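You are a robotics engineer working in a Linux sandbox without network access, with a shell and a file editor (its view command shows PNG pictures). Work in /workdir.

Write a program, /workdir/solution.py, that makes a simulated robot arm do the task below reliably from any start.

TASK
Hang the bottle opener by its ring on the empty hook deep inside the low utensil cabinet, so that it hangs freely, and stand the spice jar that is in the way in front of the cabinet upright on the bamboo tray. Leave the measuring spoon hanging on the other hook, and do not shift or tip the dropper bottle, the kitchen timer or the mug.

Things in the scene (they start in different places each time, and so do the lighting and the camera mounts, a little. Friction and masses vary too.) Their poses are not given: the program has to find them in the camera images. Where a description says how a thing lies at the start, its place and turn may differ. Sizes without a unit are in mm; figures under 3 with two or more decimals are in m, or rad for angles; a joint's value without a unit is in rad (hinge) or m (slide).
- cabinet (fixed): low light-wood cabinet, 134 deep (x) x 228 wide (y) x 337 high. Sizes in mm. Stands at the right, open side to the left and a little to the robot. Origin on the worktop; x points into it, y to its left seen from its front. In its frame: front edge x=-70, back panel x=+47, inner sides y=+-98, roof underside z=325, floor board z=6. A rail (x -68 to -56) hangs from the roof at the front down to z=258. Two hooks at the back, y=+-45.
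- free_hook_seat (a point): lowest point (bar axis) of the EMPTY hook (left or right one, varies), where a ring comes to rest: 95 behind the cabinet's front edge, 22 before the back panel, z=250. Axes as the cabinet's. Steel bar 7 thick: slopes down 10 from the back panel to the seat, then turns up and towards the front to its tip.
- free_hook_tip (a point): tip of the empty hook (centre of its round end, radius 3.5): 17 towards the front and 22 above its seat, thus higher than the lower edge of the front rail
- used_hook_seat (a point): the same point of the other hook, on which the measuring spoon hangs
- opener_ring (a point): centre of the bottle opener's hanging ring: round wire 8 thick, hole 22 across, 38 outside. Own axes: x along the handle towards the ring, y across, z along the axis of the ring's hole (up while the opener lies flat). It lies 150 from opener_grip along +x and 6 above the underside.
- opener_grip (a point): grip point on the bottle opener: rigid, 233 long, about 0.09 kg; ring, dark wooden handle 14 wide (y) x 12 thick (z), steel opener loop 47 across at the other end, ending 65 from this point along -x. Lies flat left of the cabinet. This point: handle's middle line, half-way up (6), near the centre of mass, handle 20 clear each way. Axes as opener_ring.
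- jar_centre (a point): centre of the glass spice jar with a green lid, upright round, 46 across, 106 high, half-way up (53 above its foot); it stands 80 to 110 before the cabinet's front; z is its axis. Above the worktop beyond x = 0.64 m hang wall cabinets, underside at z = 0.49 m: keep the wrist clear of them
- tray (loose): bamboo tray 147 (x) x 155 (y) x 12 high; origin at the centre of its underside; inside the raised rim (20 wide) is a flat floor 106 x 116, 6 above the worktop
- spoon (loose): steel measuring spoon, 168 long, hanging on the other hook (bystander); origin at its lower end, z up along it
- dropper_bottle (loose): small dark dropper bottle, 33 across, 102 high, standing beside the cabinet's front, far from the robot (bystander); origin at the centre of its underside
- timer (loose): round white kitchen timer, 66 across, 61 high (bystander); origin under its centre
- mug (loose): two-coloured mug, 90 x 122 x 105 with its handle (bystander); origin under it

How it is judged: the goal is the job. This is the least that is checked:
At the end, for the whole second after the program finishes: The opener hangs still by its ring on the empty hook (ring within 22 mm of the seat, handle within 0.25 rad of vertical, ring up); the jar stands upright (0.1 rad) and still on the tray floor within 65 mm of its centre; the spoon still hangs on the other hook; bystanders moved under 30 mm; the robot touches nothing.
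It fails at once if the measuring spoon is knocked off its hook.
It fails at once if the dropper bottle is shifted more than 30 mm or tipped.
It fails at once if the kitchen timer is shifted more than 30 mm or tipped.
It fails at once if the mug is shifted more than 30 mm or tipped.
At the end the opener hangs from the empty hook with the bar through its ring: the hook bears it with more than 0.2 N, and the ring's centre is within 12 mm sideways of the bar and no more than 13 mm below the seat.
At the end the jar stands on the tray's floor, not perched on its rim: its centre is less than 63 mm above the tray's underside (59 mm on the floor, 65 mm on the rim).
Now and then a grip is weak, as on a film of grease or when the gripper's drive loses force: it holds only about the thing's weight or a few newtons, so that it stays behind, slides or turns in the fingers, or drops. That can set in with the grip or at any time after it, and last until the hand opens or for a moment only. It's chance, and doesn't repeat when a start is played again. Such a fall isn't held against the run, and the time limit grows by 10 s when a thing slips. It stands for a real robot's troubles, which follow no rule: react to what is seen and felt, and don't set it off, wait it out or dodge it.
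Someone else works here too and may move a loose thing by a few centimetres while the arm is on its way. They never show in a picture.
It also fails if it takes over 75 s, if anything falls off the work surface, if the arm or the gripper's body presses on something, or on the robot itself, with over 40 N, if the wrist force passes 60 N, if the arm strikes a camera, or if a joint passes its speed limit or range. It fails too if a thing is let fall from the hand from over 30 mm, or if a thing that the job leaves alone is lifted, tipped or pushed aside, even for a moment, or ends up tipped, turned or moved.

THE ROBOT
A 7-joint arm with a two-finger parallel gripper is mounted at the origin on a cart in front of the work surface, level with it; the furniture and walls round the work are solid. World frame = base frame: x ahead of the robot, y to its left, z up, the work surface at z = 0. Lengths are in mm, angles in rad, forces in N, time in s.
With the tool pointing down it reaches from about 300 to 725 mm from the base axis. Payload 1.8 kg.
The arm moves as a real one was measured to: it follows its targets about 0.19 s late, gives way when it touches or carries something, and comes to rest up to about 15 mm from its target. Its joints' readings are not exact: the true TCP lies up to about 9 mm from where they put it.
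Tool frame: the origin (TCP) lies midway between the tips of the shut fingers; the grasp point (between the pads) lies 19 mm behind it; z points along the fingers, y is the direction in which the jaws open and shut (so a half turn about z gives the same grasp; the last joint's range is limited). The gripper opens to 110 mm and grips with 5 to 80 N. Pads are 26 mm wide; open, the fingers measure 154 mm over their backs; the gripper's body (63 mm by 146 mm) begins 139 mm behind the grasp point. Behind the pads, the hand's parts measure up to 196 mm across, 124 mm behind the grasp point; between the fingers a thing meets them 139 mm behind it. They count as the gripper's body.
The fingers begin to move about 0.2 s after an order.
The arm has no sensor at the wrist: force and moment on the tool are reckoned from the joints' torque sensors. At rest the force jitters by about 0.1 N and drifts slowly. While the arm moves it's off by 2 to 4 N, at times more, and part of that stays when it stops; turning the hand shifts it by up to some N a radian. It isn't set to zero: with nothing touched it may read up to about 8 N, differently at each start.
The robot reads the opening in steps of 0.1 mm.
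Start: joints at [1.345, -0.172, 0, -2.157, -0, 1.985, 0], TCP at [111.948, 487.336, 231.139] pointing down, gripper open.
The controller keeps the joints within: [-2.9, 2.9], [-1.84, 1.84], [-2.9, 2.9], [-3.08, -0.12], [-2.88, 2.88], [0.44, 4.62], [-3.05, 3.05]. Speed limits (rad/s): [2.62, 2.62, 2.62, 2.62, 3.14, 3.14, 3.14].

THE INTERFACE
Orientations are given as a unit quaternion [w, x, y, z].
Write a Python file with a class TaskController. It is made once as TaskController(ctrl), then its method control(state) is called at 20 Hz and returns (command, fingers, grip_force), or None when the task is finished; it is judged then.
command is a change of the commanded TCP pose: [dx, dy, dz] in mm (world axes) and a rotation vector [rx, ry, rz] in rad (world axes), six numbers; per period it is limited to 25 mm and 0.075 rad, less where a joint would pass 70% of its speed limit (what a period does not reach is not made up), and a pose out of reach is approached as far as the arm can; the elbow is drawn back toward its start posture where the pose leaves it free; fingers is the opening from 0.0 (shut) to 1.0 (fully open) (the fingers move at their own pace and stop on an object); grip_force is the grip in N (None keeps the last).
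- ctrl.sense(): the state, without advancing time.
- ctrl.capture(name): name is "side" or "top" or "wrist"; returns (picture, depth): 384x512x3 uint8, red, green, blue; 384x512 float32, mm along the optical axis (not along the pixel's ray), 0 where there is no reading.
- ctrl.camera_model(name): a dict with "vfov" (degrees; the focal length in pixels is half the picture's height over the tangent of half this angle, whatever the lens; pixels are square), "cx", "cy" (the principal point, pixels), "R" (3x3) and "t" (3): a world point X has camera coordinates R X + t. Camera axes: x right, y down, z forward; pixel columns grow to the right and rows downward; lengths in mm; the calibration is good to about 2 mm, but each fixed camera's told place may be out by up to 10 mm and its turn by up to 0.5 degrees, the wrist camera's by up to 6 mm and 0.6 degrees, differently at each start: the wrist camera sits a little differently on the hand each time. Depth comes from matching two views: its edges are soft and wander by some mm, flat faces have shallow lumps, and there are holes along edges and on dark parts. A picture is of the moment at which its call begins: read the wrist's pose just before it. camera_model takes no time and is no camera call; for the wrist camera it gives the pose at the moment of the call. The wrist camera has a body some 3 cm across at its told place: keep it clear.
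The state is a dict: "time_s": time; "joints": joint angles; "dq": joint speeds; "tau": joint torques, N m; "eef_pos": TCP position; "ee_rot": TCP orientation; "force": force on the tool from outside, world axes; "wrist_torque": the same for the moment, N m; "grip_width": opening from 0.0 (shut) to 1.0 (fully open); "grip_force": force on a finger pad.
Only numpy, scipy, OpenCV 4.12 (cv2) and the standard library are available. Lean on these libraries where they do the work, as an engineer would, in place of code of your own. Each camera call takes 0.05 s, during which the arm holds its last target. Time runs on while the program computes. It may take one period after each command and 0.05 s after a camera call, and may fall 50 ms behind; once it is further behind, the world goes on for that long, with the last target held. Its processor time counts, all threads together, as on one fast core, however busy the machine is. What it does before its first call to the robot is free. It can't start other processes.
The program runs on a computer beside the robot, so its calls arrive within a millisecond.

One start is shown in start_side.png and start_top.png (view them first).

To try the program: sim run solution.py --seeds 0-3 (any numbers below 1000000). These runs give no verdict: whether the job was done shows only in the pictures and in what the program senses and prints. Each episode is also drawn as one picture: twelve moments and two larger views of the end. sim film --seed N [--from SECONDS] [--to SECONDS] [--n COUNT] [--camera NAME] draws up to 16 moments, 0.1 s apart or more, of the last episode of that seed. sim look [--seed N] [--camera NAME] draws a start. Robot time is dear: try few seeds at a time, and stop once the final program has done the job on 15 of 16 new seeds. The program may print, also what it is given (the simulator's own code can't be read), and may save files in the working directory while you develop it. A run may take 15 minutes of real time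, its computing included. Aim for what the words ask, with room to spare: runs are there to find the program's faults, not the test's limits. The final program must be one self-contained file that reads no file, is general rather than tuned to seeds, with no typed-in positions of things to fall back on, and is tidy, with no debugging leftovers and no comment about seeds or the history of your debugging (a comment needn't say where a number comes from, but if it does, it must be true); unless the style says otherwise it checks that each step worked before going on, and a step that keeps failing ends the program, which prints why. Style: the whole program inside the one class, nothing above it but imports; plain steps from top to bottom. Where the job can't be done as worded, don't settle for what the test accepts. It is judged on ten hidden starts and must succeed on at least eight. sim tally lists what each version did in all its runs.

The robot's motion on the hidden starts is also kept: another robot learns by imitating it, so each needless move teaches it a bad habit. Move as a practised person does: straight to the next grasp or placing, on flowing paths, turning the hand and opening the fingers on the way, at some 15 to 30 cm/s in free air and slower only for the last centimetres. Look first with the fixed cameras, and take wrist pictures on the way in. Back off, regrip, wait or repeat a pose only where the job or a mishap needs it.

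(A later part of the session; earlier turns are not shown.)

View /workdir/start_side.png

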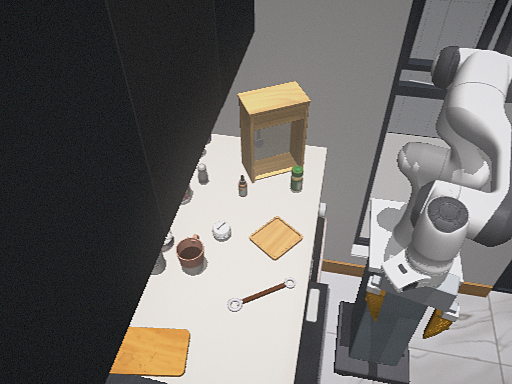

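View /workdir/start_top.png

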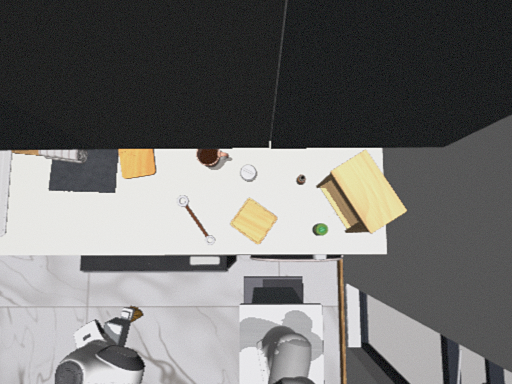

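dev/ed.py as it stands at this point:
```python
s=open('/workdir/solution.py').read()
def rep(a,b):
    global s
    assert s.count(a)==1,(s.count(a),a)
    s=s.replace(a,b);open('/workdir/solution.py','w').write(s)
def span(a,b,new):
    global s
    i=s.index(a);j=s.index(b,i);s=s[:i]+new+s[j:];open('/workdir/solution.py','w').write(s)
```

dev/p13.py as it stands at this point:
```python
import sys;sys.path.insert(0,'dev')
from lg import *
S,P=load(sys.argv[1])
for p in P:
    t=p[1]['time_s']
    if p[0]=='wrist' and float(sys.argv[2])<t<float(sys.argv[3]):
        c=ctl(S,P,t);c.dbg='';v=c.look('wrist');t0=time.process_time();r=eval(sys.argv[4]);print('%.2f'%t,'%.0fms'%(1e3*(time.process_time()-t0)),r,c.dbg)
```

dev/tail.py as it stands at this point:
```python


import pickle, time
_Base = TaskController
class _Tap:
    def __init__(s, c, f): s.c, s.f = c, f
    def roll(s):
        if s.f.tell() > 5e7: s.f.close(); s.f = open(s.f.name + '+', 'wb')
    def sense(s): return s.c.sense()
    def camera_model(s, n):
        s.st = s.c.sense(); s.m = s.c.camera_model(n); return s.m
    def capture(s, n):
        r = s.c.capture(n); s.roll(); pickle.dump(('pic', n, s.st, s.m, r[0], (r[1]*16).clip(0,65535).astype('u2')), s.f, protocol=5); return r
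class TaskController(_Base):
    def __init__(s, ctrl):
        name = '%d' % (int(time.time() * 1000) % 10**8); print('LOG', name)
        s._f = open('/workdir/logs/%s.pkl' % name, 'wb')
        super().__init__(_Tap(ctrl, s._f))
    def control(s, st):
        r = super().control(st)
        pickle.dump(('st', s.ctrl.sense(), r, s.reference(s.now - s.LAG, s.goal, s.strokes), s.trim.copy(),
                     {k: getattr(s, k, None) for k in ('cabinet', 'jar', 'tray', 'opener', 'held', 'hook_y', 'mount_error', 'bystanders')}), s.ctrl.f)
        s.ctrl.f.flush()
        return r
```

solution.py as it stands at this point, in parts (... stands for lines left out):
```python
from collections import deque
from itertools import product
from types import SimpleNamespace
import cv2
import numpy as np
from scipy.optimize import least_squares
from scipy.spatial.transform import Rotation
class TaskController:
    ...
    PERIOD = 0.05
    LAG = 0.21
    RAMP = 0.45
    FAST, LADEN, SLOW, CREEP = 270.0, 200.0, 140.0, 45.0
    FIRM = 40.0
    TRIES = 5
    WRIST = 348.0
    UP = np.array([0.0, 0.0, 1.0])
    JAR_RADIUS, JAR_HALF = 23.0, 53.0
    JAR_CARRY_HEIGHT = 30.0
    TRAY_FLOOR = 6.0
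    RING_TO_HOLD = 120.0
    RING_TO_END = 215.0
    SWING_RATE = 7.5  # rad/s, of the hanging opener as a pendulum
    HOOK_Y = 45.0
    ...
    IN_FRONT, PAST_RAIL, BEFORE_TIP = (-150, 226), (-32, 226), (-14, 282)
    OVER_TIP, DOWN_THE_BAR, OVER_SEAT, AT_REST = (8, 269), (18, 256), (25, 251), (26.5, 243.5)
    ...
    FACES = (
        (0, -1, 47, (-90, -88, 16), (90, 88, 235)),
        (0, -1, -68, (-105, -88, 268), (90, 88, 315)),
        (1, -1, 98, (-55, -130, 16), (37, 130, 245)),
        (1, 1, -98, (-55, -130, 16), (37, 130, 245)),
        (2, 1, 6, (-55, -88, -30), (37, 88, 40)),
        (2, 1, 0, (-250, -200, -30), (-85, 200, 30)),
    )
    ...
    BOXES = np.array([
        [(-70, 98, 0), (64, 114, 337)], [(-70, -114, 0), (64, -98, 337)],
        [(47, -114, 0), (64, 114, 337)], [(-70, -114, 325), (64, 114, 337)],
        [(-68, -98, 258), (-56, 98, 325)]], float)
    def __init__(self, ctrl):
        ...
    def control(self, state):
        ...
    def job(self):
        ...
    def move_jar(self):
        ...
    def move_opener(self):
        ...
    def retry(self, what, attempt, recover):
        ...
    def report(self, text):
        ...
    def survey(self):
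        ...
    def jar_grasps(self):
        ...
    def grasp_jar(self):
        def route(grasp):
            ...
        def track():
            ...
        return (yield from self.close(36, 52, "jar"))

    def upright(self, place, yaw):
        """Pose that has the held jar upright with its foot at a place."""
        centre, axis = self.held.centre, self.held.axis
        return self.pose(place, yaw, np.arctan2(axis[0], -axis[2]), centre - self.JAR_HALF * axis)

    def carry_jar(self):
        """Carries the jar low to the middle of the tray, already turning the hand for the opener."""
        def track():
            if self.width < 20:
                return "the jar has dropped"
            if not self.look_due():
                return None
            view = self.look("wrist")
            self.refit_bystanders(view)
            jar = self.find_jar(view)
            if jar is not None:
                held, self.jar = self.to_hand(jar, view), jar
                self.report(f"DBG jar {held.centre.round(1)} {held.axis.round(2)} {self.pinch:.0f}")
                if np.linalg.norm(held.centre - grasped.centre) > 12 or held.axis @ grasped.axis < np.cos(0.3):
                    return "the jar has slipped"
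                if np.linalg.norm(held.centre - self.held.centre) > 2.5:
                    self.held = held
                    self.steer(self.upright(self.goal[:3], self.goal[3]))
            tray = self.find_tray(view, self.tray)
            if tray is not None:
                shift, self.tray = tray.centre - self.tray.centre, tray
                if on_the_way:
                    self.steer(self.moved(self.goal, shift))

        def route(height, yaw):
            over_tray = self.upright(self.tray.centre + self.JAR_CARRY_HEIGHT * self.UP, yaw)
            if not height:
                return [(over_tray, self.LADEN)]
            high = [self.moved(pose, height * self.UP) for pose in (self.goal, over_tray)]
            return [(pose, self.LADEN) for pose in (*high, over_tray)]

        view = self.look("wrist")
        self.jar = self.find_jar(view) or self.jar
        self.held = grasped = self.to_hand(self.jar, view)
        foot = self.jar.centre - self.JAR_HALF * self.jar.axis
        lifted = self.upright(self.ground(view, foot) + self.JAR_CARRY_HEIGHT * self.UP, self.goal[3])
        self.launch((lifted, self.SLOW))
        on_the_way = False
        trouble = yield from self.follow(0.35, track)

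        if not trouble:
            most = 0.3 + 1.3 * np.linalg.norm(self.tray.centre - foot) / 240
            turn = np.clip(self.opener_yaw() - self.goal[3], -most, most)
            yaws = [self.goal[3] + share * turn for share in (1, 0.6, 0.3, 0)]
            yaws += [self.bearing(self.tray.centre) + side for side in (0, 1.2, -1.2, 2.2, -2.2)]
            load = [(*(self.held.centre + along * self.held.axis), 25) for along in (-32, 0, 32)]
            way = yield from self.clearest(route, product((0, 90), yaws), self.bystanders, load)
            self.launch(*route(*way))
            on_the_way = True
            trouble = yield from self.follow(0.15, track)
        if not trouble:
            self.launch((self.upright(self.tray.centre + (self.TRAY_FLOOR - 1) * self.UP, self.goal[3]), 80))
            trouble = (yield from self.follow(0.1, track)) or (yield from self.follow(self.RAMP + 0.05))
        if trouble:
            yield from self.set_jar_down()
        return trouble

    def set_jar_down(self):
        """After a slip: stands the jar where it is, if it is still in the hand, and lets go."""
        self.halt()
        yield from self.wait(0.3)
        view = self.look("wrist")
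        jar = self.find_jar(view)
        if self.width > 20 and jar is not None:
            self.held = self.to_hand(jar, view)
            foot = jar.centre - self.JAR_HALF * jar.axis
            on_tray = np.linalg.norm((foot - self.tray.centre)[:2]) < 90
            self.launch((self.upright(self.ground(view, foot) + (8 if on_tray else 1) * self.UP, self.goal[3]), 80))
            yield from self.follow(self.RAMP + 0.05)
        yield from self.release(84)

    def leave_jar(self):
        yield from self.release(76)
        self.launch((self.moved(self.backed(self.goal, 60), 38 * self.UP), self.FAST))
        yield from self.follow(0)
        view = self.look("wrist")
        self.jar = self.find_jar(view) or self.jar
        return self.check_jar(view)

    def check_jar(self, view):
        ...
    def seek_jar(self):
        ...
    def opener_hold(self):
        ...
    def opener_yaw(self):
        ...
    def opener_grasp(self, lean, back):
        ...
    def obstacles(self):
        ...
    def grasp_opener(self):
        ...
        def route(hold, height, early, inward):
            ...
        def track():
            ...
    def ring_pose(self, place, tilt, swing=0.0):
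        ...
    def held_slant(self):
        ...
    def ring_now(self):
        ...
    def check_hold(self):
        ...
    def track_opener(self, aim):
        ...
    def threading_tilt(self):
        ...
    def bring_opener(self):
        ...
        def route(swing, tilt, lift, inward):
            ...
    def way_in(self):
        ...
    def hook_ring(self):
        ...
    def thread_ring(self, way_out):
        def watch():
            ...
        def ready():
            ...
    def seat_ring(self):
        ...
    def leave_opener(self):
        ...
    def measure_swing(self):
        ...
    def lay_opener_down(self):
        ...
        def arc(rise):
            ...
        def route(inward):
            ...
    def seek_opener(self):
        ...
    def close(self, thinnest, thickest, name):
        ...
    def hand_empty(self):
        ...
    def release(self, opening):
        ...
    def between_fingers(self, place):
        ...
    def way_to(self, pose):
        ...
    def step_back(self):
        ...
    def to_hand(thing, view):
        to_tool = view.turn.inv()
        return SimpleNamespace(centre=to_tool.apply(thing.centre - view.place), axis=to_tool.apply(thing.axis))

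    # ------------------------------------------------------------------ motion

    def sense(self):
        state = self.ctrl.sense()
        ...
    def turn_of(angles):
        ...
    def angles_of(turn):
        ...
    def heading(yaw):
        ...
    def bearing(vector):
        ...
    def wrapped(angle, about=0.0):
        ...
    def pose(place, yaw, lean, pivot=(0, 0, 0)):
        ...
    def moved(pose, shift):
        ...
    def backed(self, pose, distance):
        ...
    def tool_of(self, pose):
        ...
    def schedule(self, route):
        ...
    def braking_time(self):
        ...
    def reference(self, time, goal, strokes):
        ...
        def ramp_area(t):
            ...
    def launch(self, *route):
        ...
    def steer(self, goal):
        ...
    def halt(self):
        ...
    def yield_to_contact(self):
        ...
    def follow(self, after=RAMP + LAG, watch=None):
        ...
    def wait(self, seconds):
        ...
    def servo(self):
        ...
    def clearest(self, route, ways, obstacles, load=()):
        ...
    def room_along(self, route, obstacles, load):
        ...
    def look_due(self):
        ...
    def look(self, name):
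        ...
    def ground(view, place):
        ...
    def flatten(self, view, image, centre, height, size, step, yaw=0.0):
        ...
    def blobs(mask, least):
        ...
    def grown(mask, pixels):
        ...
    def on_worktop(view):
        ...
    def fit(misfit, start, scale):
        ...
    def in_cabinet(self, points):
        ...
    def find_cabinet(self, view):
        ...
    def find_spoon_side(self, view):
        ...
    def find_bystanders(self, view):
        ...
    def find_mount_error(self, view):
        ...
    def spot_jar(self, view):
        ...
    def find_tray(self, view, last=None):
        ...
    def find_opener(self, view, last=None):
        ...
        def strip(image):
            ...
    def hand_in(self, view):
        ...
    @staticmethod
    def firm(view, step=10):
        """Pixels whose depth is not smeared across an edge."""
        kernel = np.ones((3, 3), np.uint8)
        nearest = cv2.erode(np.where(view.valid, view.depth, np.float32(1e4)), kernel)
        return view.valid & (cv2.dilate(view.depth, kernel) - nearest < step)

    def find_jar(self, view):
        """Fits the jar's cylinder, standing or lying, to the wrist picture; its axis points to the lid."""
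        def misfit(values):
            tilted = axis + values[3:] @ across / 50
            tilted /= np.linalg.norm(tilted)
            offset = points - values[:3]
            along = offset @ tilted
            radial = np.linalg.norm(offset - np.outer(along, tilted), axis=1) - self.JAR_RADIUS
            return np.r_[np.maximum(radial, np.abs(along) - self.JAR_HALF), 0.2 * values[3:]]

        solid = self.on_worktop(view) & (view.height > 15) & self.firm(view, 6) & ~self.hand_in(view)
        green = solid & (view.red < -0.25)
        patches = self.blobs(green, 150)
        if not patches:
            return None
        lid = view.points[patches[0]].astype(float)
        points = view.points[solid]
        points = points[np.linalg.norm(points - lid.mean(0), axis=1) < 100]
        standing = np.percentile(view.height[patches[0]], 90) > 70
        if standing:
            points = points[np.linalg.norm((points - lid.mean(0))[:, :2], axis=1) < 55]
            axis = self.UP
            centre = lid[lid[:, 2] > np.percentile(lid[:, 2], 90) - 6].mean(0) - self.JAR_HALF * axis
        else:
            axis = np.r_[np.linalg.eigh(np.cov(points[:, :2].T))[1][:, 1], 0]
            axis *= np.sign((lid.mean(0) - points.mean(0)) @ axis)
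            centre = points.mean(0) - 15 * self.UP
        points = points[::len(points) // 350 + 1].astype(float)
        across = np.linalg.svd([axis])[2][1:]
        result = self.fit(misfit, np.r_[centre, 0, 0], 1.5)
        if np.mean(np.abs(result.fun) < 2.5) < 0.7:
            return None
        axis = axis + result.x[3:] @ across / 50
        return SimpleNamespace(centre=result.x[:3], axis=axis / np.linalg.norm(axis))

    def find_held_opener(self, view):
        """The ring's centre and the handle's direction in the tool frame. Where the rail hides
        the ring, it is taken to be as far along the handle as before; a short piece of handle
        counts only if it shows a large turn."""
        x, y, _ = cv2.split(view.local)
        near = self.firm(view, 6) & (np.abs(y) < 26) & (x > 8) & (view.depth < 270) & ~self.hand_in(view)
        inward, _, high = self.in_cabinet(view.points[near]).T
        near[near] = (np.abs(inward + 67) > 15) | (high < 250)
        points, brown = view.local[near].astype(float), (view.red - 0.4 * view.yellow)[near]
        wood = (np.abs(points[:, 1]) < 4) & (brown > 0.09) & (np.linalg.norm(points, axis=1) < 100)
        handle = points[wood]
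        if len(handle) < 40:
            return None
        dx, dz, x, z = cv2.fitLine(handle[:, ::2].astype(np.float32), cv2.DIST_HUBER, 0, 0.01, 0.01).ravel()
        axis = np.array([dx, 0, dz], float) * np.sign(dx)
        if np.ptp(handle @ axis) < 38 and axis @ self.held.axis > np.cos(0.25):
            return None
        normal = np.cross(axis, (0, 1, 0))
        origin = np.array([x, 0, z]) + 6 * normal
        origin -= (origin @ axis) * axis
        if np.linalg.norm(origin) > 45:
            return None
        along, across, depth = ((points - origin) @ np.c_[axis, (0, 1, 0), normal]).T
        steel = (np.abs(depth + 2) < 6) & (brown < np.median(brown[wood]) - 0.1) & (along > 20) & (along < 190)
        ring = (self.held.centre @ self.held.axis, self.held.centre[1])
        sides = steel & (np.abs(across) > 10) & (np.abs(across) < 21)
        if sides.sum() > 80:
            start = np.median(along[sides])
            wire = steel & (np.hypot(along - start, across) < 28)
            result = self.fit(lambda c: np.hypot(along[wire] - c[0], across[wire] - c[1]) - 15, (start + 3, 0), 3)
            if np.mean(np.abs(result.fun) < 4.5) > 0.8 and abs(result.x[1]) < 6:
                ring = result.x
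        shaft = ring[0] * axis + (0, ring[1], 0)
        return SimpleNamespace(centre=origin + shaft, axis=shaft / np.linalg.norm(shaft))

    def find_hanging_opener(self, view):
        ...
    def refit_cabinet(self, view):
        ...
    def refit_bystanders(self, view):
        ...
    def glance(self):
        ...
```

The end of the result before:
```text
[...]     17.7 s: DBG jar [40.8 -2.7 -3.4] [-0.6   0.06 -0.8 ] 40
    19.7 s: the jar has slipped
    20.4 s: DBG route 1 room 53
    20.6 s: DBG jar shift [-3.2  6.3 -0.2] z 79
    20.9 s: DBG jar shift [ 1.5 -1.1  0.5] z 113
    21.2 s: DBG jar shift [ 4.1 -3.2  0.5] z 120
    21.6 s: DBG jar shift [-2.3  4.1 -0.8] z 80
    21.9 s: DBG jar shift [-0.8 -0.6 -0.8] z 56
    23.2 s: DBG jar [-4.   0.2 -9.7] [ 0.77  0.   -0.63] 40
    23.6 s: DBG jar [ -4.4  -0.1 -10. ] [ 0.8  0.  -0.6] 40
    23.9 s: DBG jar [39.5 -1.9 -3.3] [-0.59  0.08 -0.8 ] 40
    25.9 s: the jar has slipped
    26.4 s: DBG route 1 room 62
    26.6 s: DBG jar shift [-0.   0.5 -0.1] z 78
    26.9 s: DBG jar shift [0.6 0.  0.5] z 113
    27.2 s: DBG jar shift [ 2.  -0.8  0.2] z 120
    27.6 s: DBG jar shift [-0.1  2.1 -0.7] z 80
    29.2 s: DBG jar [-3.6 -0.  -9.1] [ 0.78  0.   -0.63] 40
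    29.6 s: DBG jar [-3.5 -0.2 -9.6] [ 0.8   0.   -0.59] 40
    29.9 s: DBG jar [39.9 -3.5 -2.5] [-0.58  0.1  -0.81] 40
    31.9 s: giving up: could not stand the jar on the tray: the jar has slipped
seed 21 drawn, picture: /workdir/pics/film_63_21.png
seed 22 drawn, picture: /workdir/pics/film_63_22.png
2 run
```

```bash
cd /workdir && python3 -c "import ast;ast.parse(open('solution.py').read());print('ok')"; wc -l solution.py; grep -n "JAR_CARRY_HEIGHT =\|LADEN, SLOW" solution.py; ls -la logs | tail; sim film --seed 22 --from 8.5 --to 13 --n 12 --camera wrist
```

View /workdir/pics/film_63_21.png

```text
ok
1207 solution.py
24:    FAST, LADEN, SLOW, CREEP = 270.0, 200.0, 140.0, 45.0
31:    JAR_CARRY_HEIGHT = 30.0
drwxr-xr-x 6 agent agent     4096 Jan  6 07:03 ..
-rw-r--r-- 1 agent agent 50037421 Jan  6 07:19 19874774.pkl
-rw-r--r-- 1 agent agent 18990795 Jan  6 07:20 19874774.pkl+
-rw-r--r-- 1 agent agent 22983285 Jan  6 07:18 19875255.pkl
-rw-r--r-- 1 agent agent 40047129 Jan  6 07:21 20025429.pkl
-rw-r--r-- 1 agent agent 50982172 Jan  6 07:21 20025633.pkl
-rw-r--r-- 1 agent agent 19983789 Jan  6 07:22 20025633.pkl+
-rw-r--r-- 1 agent agent 50086655 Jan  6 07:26 20253909.pkl
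-rw-r--r-- 1 agent agent 20049929 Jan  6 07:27 20253909.pkl+
-rw-r--r-- 1 agent agent 18218712 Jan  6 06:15 ex1.pkl
picture: /workdir/pics/part_1_22.png
```

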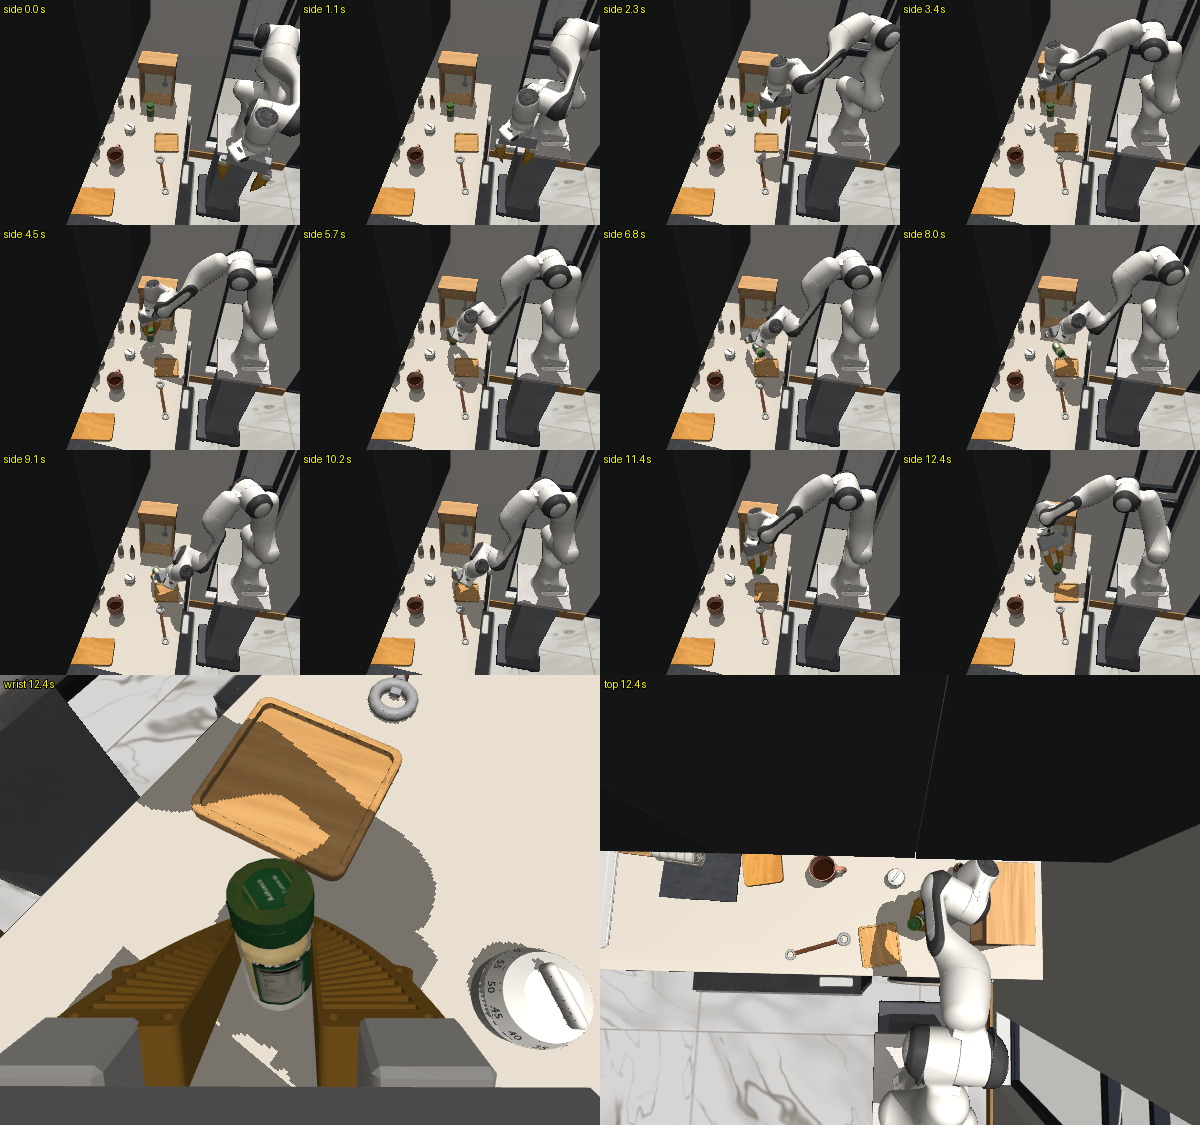

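```bash
cd /workdir && cat > dev/patch9.py <<'E'
import sys;sys.path.insert(0,'dev')
from ed import *
span("    def carry_jar(self):","    def leave_jar",'''    def carry_jar(self):
        """Carries the jar low to the middle of the tray, already turning the hand for the opener."""
        def track():
            if self.width < 20:
                return "the jar has dropped"
            if not self.look_due():
                return None
            view = self.look("wrist")
            self.refit_bystanders(view)
            tray, jar = self.find_tray(view, self.tray) or self.tray, self.find_jar(view, self.held)
            shift, self.tray = tray.centre - self.tray.centre, tray
            if jar is not None:
                held, self.jar = self.to_hand(jar, view), jar
                self.report(f"DBG jar {held.centre.round(1)} {held.axis.round(2)} {self.pinch:.0f}")
                if np.linalg.norm(held.centre - self.held.centre) > 2.5:
                    self.held = held
                if np.linalg.norm(held.centre - grasped.centre) > 12 or held.axis @ grasped.axis < np.cos(0.3):
                    return "the jar has slipped"
            if on_the_way:
                self.steer(self.upright(self.goal[:3] + shift, self.goal[3]))

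        def route(height, yaw):
            over_tray = self.upright(self.tray.centre + self.JAR_CARRY_HEIGHT * self.UP, yaw)
            high = [self.moved(pose, height * self.UP) for pose in (self.goal, over_tray) if height]
            return [(pose, self.LADEN) for pose in (*high, over_tray)]

        view = self.look("wrist")
        self.jar = self.find_jar(view) or self.jar
        self.held = grasped = self.to_hand(self.jar, view)
        self.launch((self.moved(self.goal, self.JAR_CARRY_HEIGHT * self.UP), self.SLOW))
        on_the_way = False
        trouble = yield from self.follow(0.35, track)

        if not trouble:
            most = 0.3 + 1.3 * np.linalg.norm((self.tray.centre - self.jar.centre)[:2]) / self.LADEN
            turn = np.clip(self.opener_yaw() - self.goal[3], -most, most)
            yaws = [self.goal[3] + share * turn for share in (1, 0.6, 0.3, 0)]
            yaws += [self.bearing(self.tray.centre) + side for side in (0, 1.2, -1.2, 2.2, -2.2)]
            load = [(*(self.held.centre + along * self.held.axis), 25) for along in (-32, 0, 32)]
            way = yield from self.clearest(route, product((0, 90), yaws), self.bystanders, load)
            self.launch(*route(*way))
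            on_the_way = True
            trouble = yield from self.follow(0.15, track)
        if not trouble:
            self.launch((self.upright(self.tray.centre + (self.TRAY_FLOOR - 1) * self.UP, self.goal[3]), 80))
            trouble = (yield from self.follow(0.1, track)) or (yield from self.follow(self.RAMP + 0.05))
        if trouble:
            yield from self.set_jar_down()
        return trouble

    def set_jar_down(self):
        """After a slip: sets the jar down where it is, upright if there is room, and lets go."""
        self.halt()
        yield from self.wait(0.3)
        if self.width > 20:
            view = self.look("wrist")
            jar = self.find_jar(view, self.held) or self.from_hand(self.held, view)
            self.held = self.to_hand(jar, view)
            foot = jar.centre - self.JAR_HALF * jar.axis
            on_tray = np.linalg.norm((foot - self.tray.centre)[:2]) < 90
            below = self.ground(view, foot) + (8 if on_tray else 1) * self.UP
            gap = (foot - below)[2] - self.JAR_RADIUS * np.linalg.norm(jar.axis[:2])
            poses = self.upright(below, self.goal[3]), self.moved(self.goal, -max(gap, 0) * self.UP)
            pose, = yield from self.clearest(lambda pose: [(pose, 80)], product(poses), self.bystanders)
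            self.launch((pose, 80))
            yield from self.follow(self.RAMP + 0.05)
        yield from self.release(84)

''')
rep('''axis=to_tool.apply(thing.axis))
''','''axis=to_tool.apply(thing.axis))

    @staticmethod
    def from_hand(held, view):
        return SimpleNamespace(centre=view.place + view.turn.apply(held.centre), axis=view.turn.apply(held.axis))
''')
span("    def find_jar(self, view):","    def find_held_opener",'''    def find_jar(self, view, held=None):
        """Fits the jar's cylinder, standing, lying or held, to the wrist picture; its axis points to the lid."""
        solid = self.on_worktop(view) & (view.height > 15) & self.firm(view, 6) & ~self.hand_in(view)
        patches = self.blobs(solid & (view.red < -0.25), 150)
        if not patches:
            return None
        lid = view.points[patches[0]].astype(float)
        points = view.points[solid]
        points = points[np.linalg.norm(points - lid.mean(0), axis=1) < 100]
        if held is not None:
            expected = self.from_hand(held, view)
            jar = self.fit_jar(points, expected.centre, expected.axis)
            if jar is not None:
                return jar
        if np.percentile(view.height[patches[0]], 90) > 70:
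            top = lid[lid[:, 2] > np.percentile(lid[:, 2], 90) - 6].mean(0)
            return self.fit_jar(points, top - self.JAR_HALF * self.UP, self.UP)
        axis = np.r_[np.linalg.eigh(np.cov(points[:, :2].T))[1][:, 1], 0]
        axis *= np.sign((lid.mean(0) - points.mean(0)) @ axis)
        return self.fit_jar(points, points.mean(0) - 15 * self.UP, axis)

    def fit_jar(self, points, centre, axis):
        def jar_of(values):
            tilted = axis + values[3:] @ across / 50
            return SimpleNamespace(centre=values[:3], axis=tilted / np.linalg.norm(tilted))

        def misfit(values):
            jar = jar_of(values)
            along = (points - jar.centre) @ jar.axis
            radial = np.linalg.norm(points - jar.centre - np.outer(along, jar.axis), axis=1) - self.JAR_RADIUS
            return np.r_[np.maximum(radial, np.abs(along) - self.JAR_HALF), 0.2 * values[3:]]

        points = points[::len(points) // 400 + 1].astype(float)
        points = points[np.linalg.norm(np.cross(points - centre, axis), axis=1) < 55]
        across = np.linalg.svd([axis])[2][1:]
        result = self.fit(misfit, np.r_[centre, 0, 0], 1.5)
        if len(points) < 50 or np.mean(np.abs(result.fun) < 2.5) < 0.7:
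            return None
        return jar_of(result.x)

''')
E
python3 dev/patch9.py; sed -i "s/name = '%d' % (int(time.time() \* 1000) % 10\*\*8)/name = '%d%02d' % (int(time.time()) % 10**6, int(abs(ctrl.sense()['force'][0]) * 1e4) % 100)/" dev/tail.py; grep -n "name =" dev/tail.py
python3 dev/p13.py 19874774 2 16 '(lambda h: h and (h.centre.round(1).tolist(),h.axis.round(2).tolist()))(c.find_jar(v, c.held if 4.5<t<8 else None))'
cat solution.py dev/tail.py dev/fault2.py > dev/inject.py; sim run dev/inject.py --seeds 21,22 2>&1 | tee -a dev/runs.txt > dev/last.txt; grep -v -E "DBG ring.* g40|opener change|jar shift|printed:" dev/last.txt | sed 's/(forces smoothed.*limit)//' | cut -c1-220
```

```text
16:        name = '%d%02d' % (int(time.time()) % 10**6, int(abs(ctrl.sense()['force'][0]) * 1e4) % 100); print('LOG', name)
2.30 27ms None 
2.60 42ms ([491.4, -131.1, 62.5], [-0.02, 0.0, 1.0]) 
2.90 37ms ([490.7, -131.6, 60.5], [-0.03, 0.0, 1.0]) 
3.20 33ms ([489.4, -132.7, 59.0], [-0.02, 0.02, 1.0]) 
3.50 39ms ([489.2, -131.5, 58.1], [-0.01, 0.02, 1.0]) 
4.40 40ms ([487.3, -128.6, 57.9], [-0.01, 0.0, 1.0]) 
4.70 25ms ([487.7, -128.8, 58.0], [-0.01, 0.0, 1.0]) 
5.00 28ms ([492.5, -127.0, 71.0], [-0.03, -0.01, 1.0]) 
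5.30 24ms ([491.8, -126.5, 95.3], [-0.04, -0.01, 1.0]) 
5.60 27ms ([489.0, -104.4, 94.7], [-0.03, -0.02, 1.0]) 
5.90 24ms ([494.9, -45.2, 96.4], [-0.03, 0.01, 1.0]) 
6.20 22ms ([502.3, 20.1, 95.3], [-0.03, 0.01, 1.0]) 
6.50 34ms ([508.5, 75.0, 72.2], [0.04, 0.22, 0.97]) 
6.85 40ms ([531.2, 140.0, 87.8], [-0.93, -0.2, 0.3]) 
8.25 34ms ([493.6, 131.3, 58.7], [-0.0, 0.01, 1.0]) 
8.45 29ms ([492.2, 125.6, 58.7], [-0.0, 0.0, 1.0]) 
8.65 34ms ([490.6, 125.7, 58.7], [-0.0, 0.0, 1.0]) 
8.85 25ms ([491.9, 128.1, 58.7], [-0.01, 0.01, 1.0]) 
9.05 34ms ([489.6, 131.5, 58.6], [-0.01, 0.01, 1.0]) 
9.25 28ms ([493.2, 129.9, 58.7], [0.0, 0.02, 1.0]) 
9.45 31ms ([490.1, 124.8, 58.8], [-0.0, 0.01, 1.0]) 
9.65 30ms ([489.3, 126.8, 58.6], [-0.01, 0.0, 1.0]) 
9.85 37ms ([490.3, 125.1, 58.7], [-0.01, 0.01, 1.0]) 
10.15 30ms ([493.7, 128.4, 58.6], [0.01, 0.01, 1.0]) 
10.45 40ms ([489.4, 128.4, 58.4], [-0.01, 0.02, 1.0]) 
11.25 35ms ([491.4, 130.6, 57.6], [-0.03, 0.02, 1.0]) 
11.55 35ms ([490.0, 130.2, 57.9], [-0.03, 0.01, 1.0]) 
11.85 29ms ([493.1, 129.5, 73.8], [-0.01, 0.01, 1.0]) 
12.15 34ms ([497.3, 130.3, 94.3], [-0.01, 0.01, 1.0]) 
12.45 36ms ([494.3, 146.8, 94.7], [-0.01, -0.0, 1.0]) 
12.75 39ms ([503.1, 191.9, 95.4], [-0.01, -0.02, 1.0]) 
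13.05 34ms ([516.8, 238.8, 94.5], [-0.01, -0.02, 1.0]) 
13.35 40ms ([531.9, 283.4, 95.4], [-0.01, -0.02, 1.0]) 
13.65 38ms ([536.1, 312.6, 93.6], [0.01, -0.01, 1.0]) 
15.00 36ms ([542.2, 311.0, 65.1], [-0.02, -0.0, 1.0]) 
seed 21: ran (32.7 s)
  peaks : {'wrist_N': 4.13, 'joint_speed': 0.54}
    LOG 22087851
    0.1 s: DBG route 4 room 2
    7.0 s: FAULT jar toppled
    8.6 s: DBG route 1 room 66
    11.3 s: DBG jar [ -3.   -0.1 -10.5] [ 0.74 -0.01 -0.67] 40
    11.7 s: DBG jar [ -2.9  -0.2 -10.5] [ 0.74 -0.01 -0.67] 40
    11.7 s: DBG route 3 room 1
    11.9 s: DBG jar [ -2.9  -0.3 -10.5] [ 0.74 -0.   -0.67] 40
    12.2 s: DBG jar [ -3.   -0.2 -10.5] [ 0.75 -0.01 -0.66] 40
    12.6 s: DBG jar [ -2.9  -0.1 -10.4] [ 0.74 -0.   -0.67] 40
    12.8 s: DBG jar [ -3.   -0.3 -10.4] [ 0.74 -0.   -0.67] 40
    13.2 s: DBG jar [ -2.9  -0.3 -10.4] [ 0.74 -0.   -0.67] 40
    13.4 s: DBG jar [ -3.   -0.2 -10.4] [ 0.75 -0.   -0.67] 40
    13.8 s: DBG jar [ -3.1  -0.2 -10.4] [ 0.75 -0.   -0.67] 40
    14.1 s: DBG jar [ -3.1  -0.7 -10.4] [ 0.74 -0.   -0.67] 40
    14.3 s: DBG jar [ -3.   -0.4 -10.4] [ 0.74  0.   -0.67] 40
    15.8 s: DBG placed 7.2 58.7 [-0.01  0.04  1.  ]
    15.8 s: DBG route 40 room -2
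    19.5 s: DBG route 41 room 3
    28.9 s: DBG seat True [ 1.3 -0.5 -1.7] [120.3  -0.3 -31.9] [1851, 0, 1118, 1078, 0, 0]
    31.4 s: DBG swing [0.001 0.006] [[0.003, 0.003, 0.005, 0.001, 0.003], [-0.003, -0.004, -0.001, 0.006, 0.006]]
    31.4 s: the jar stands on the tray and the opener hangs on its hook
seed 22: ran (21.3 s)
  peaks : {'wrist_N': 5.6, 'joint_speed': 0.69}
    LOG 22087800
    0.1 s: DBG route 1 room 33
    6.8 s: FAULT jar toppled
    7.2 s: DBG route 1 room 49
    10.0 s: DBG jar [-3.8  0.  -9.4] [ 0.73 -0.   -0.68] 40
    10.3 s: DBG jar [-3.8  0.4 -9.3] [ 0.73 -0.02 -0.68] 40
    10.3 s: DBG route 1 room 5
    10.6 s: DBG jar [-3.7  0.2 -9.3] [ 0.73 -0.   -0.68] 40
    10.9 s: DBG jar [-3.7 -0.2 -9.3] [ 0.73 -0.   -0.68] 40
    11.2 s: DBG jar [-3.7  0.2 -9.2] [ 0.73 -0.01 -0.68] 40
    11.5 s: DBG jar [-3.7  0.2 -9.3] [ 0.73 -0.   -0.68] 40
    11.8 s: DBG jar [-3.8  0.3 -9.2] [ 0.73  0.   -0.68] 40
    12.1 s: DBG jar [-3.7 -0.1 -9.3] [ 0.73 -0.01 -0.68] 40
    12.4 s: DBG jar [-3.8  0.  -9.3] [ 0.74 -0.01 -0.68] 40
    12.7 s: DBG jar [-4.  -0.2 -9.3] [ 0.73  0.   -0.68] 40
    13.0 s: DBG jar [-3.7 -0.1 -9.2] [ 0.73 -0.   -0.68] 40
    13.3 s: DBG jar [-3.9  0.1 -9.3] [ 0.73 -0.   -0.68] 40
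    13.6 s: DBG jar [-3.9 -0.2 -9.4] [ 0.73  0.   -0.68] 40
    14.8 s: DBG placed 11.9 58.5 [-0.01  0.02  1.  ]
    14.8 s: DBG route 6 room 4
    19.1 s: no firm grip on the opener: 0 N at 0 mm
    20.0 s: DBG route 40 room -20
    20.0 s: giving up: there is no way for the hand that keeps clear of things
seed 21 drawn, picture: /workdir/pics/film_65_21.png
seed 22 drawn, picture: /workdir/pics/film_65_22.png
2 run
```

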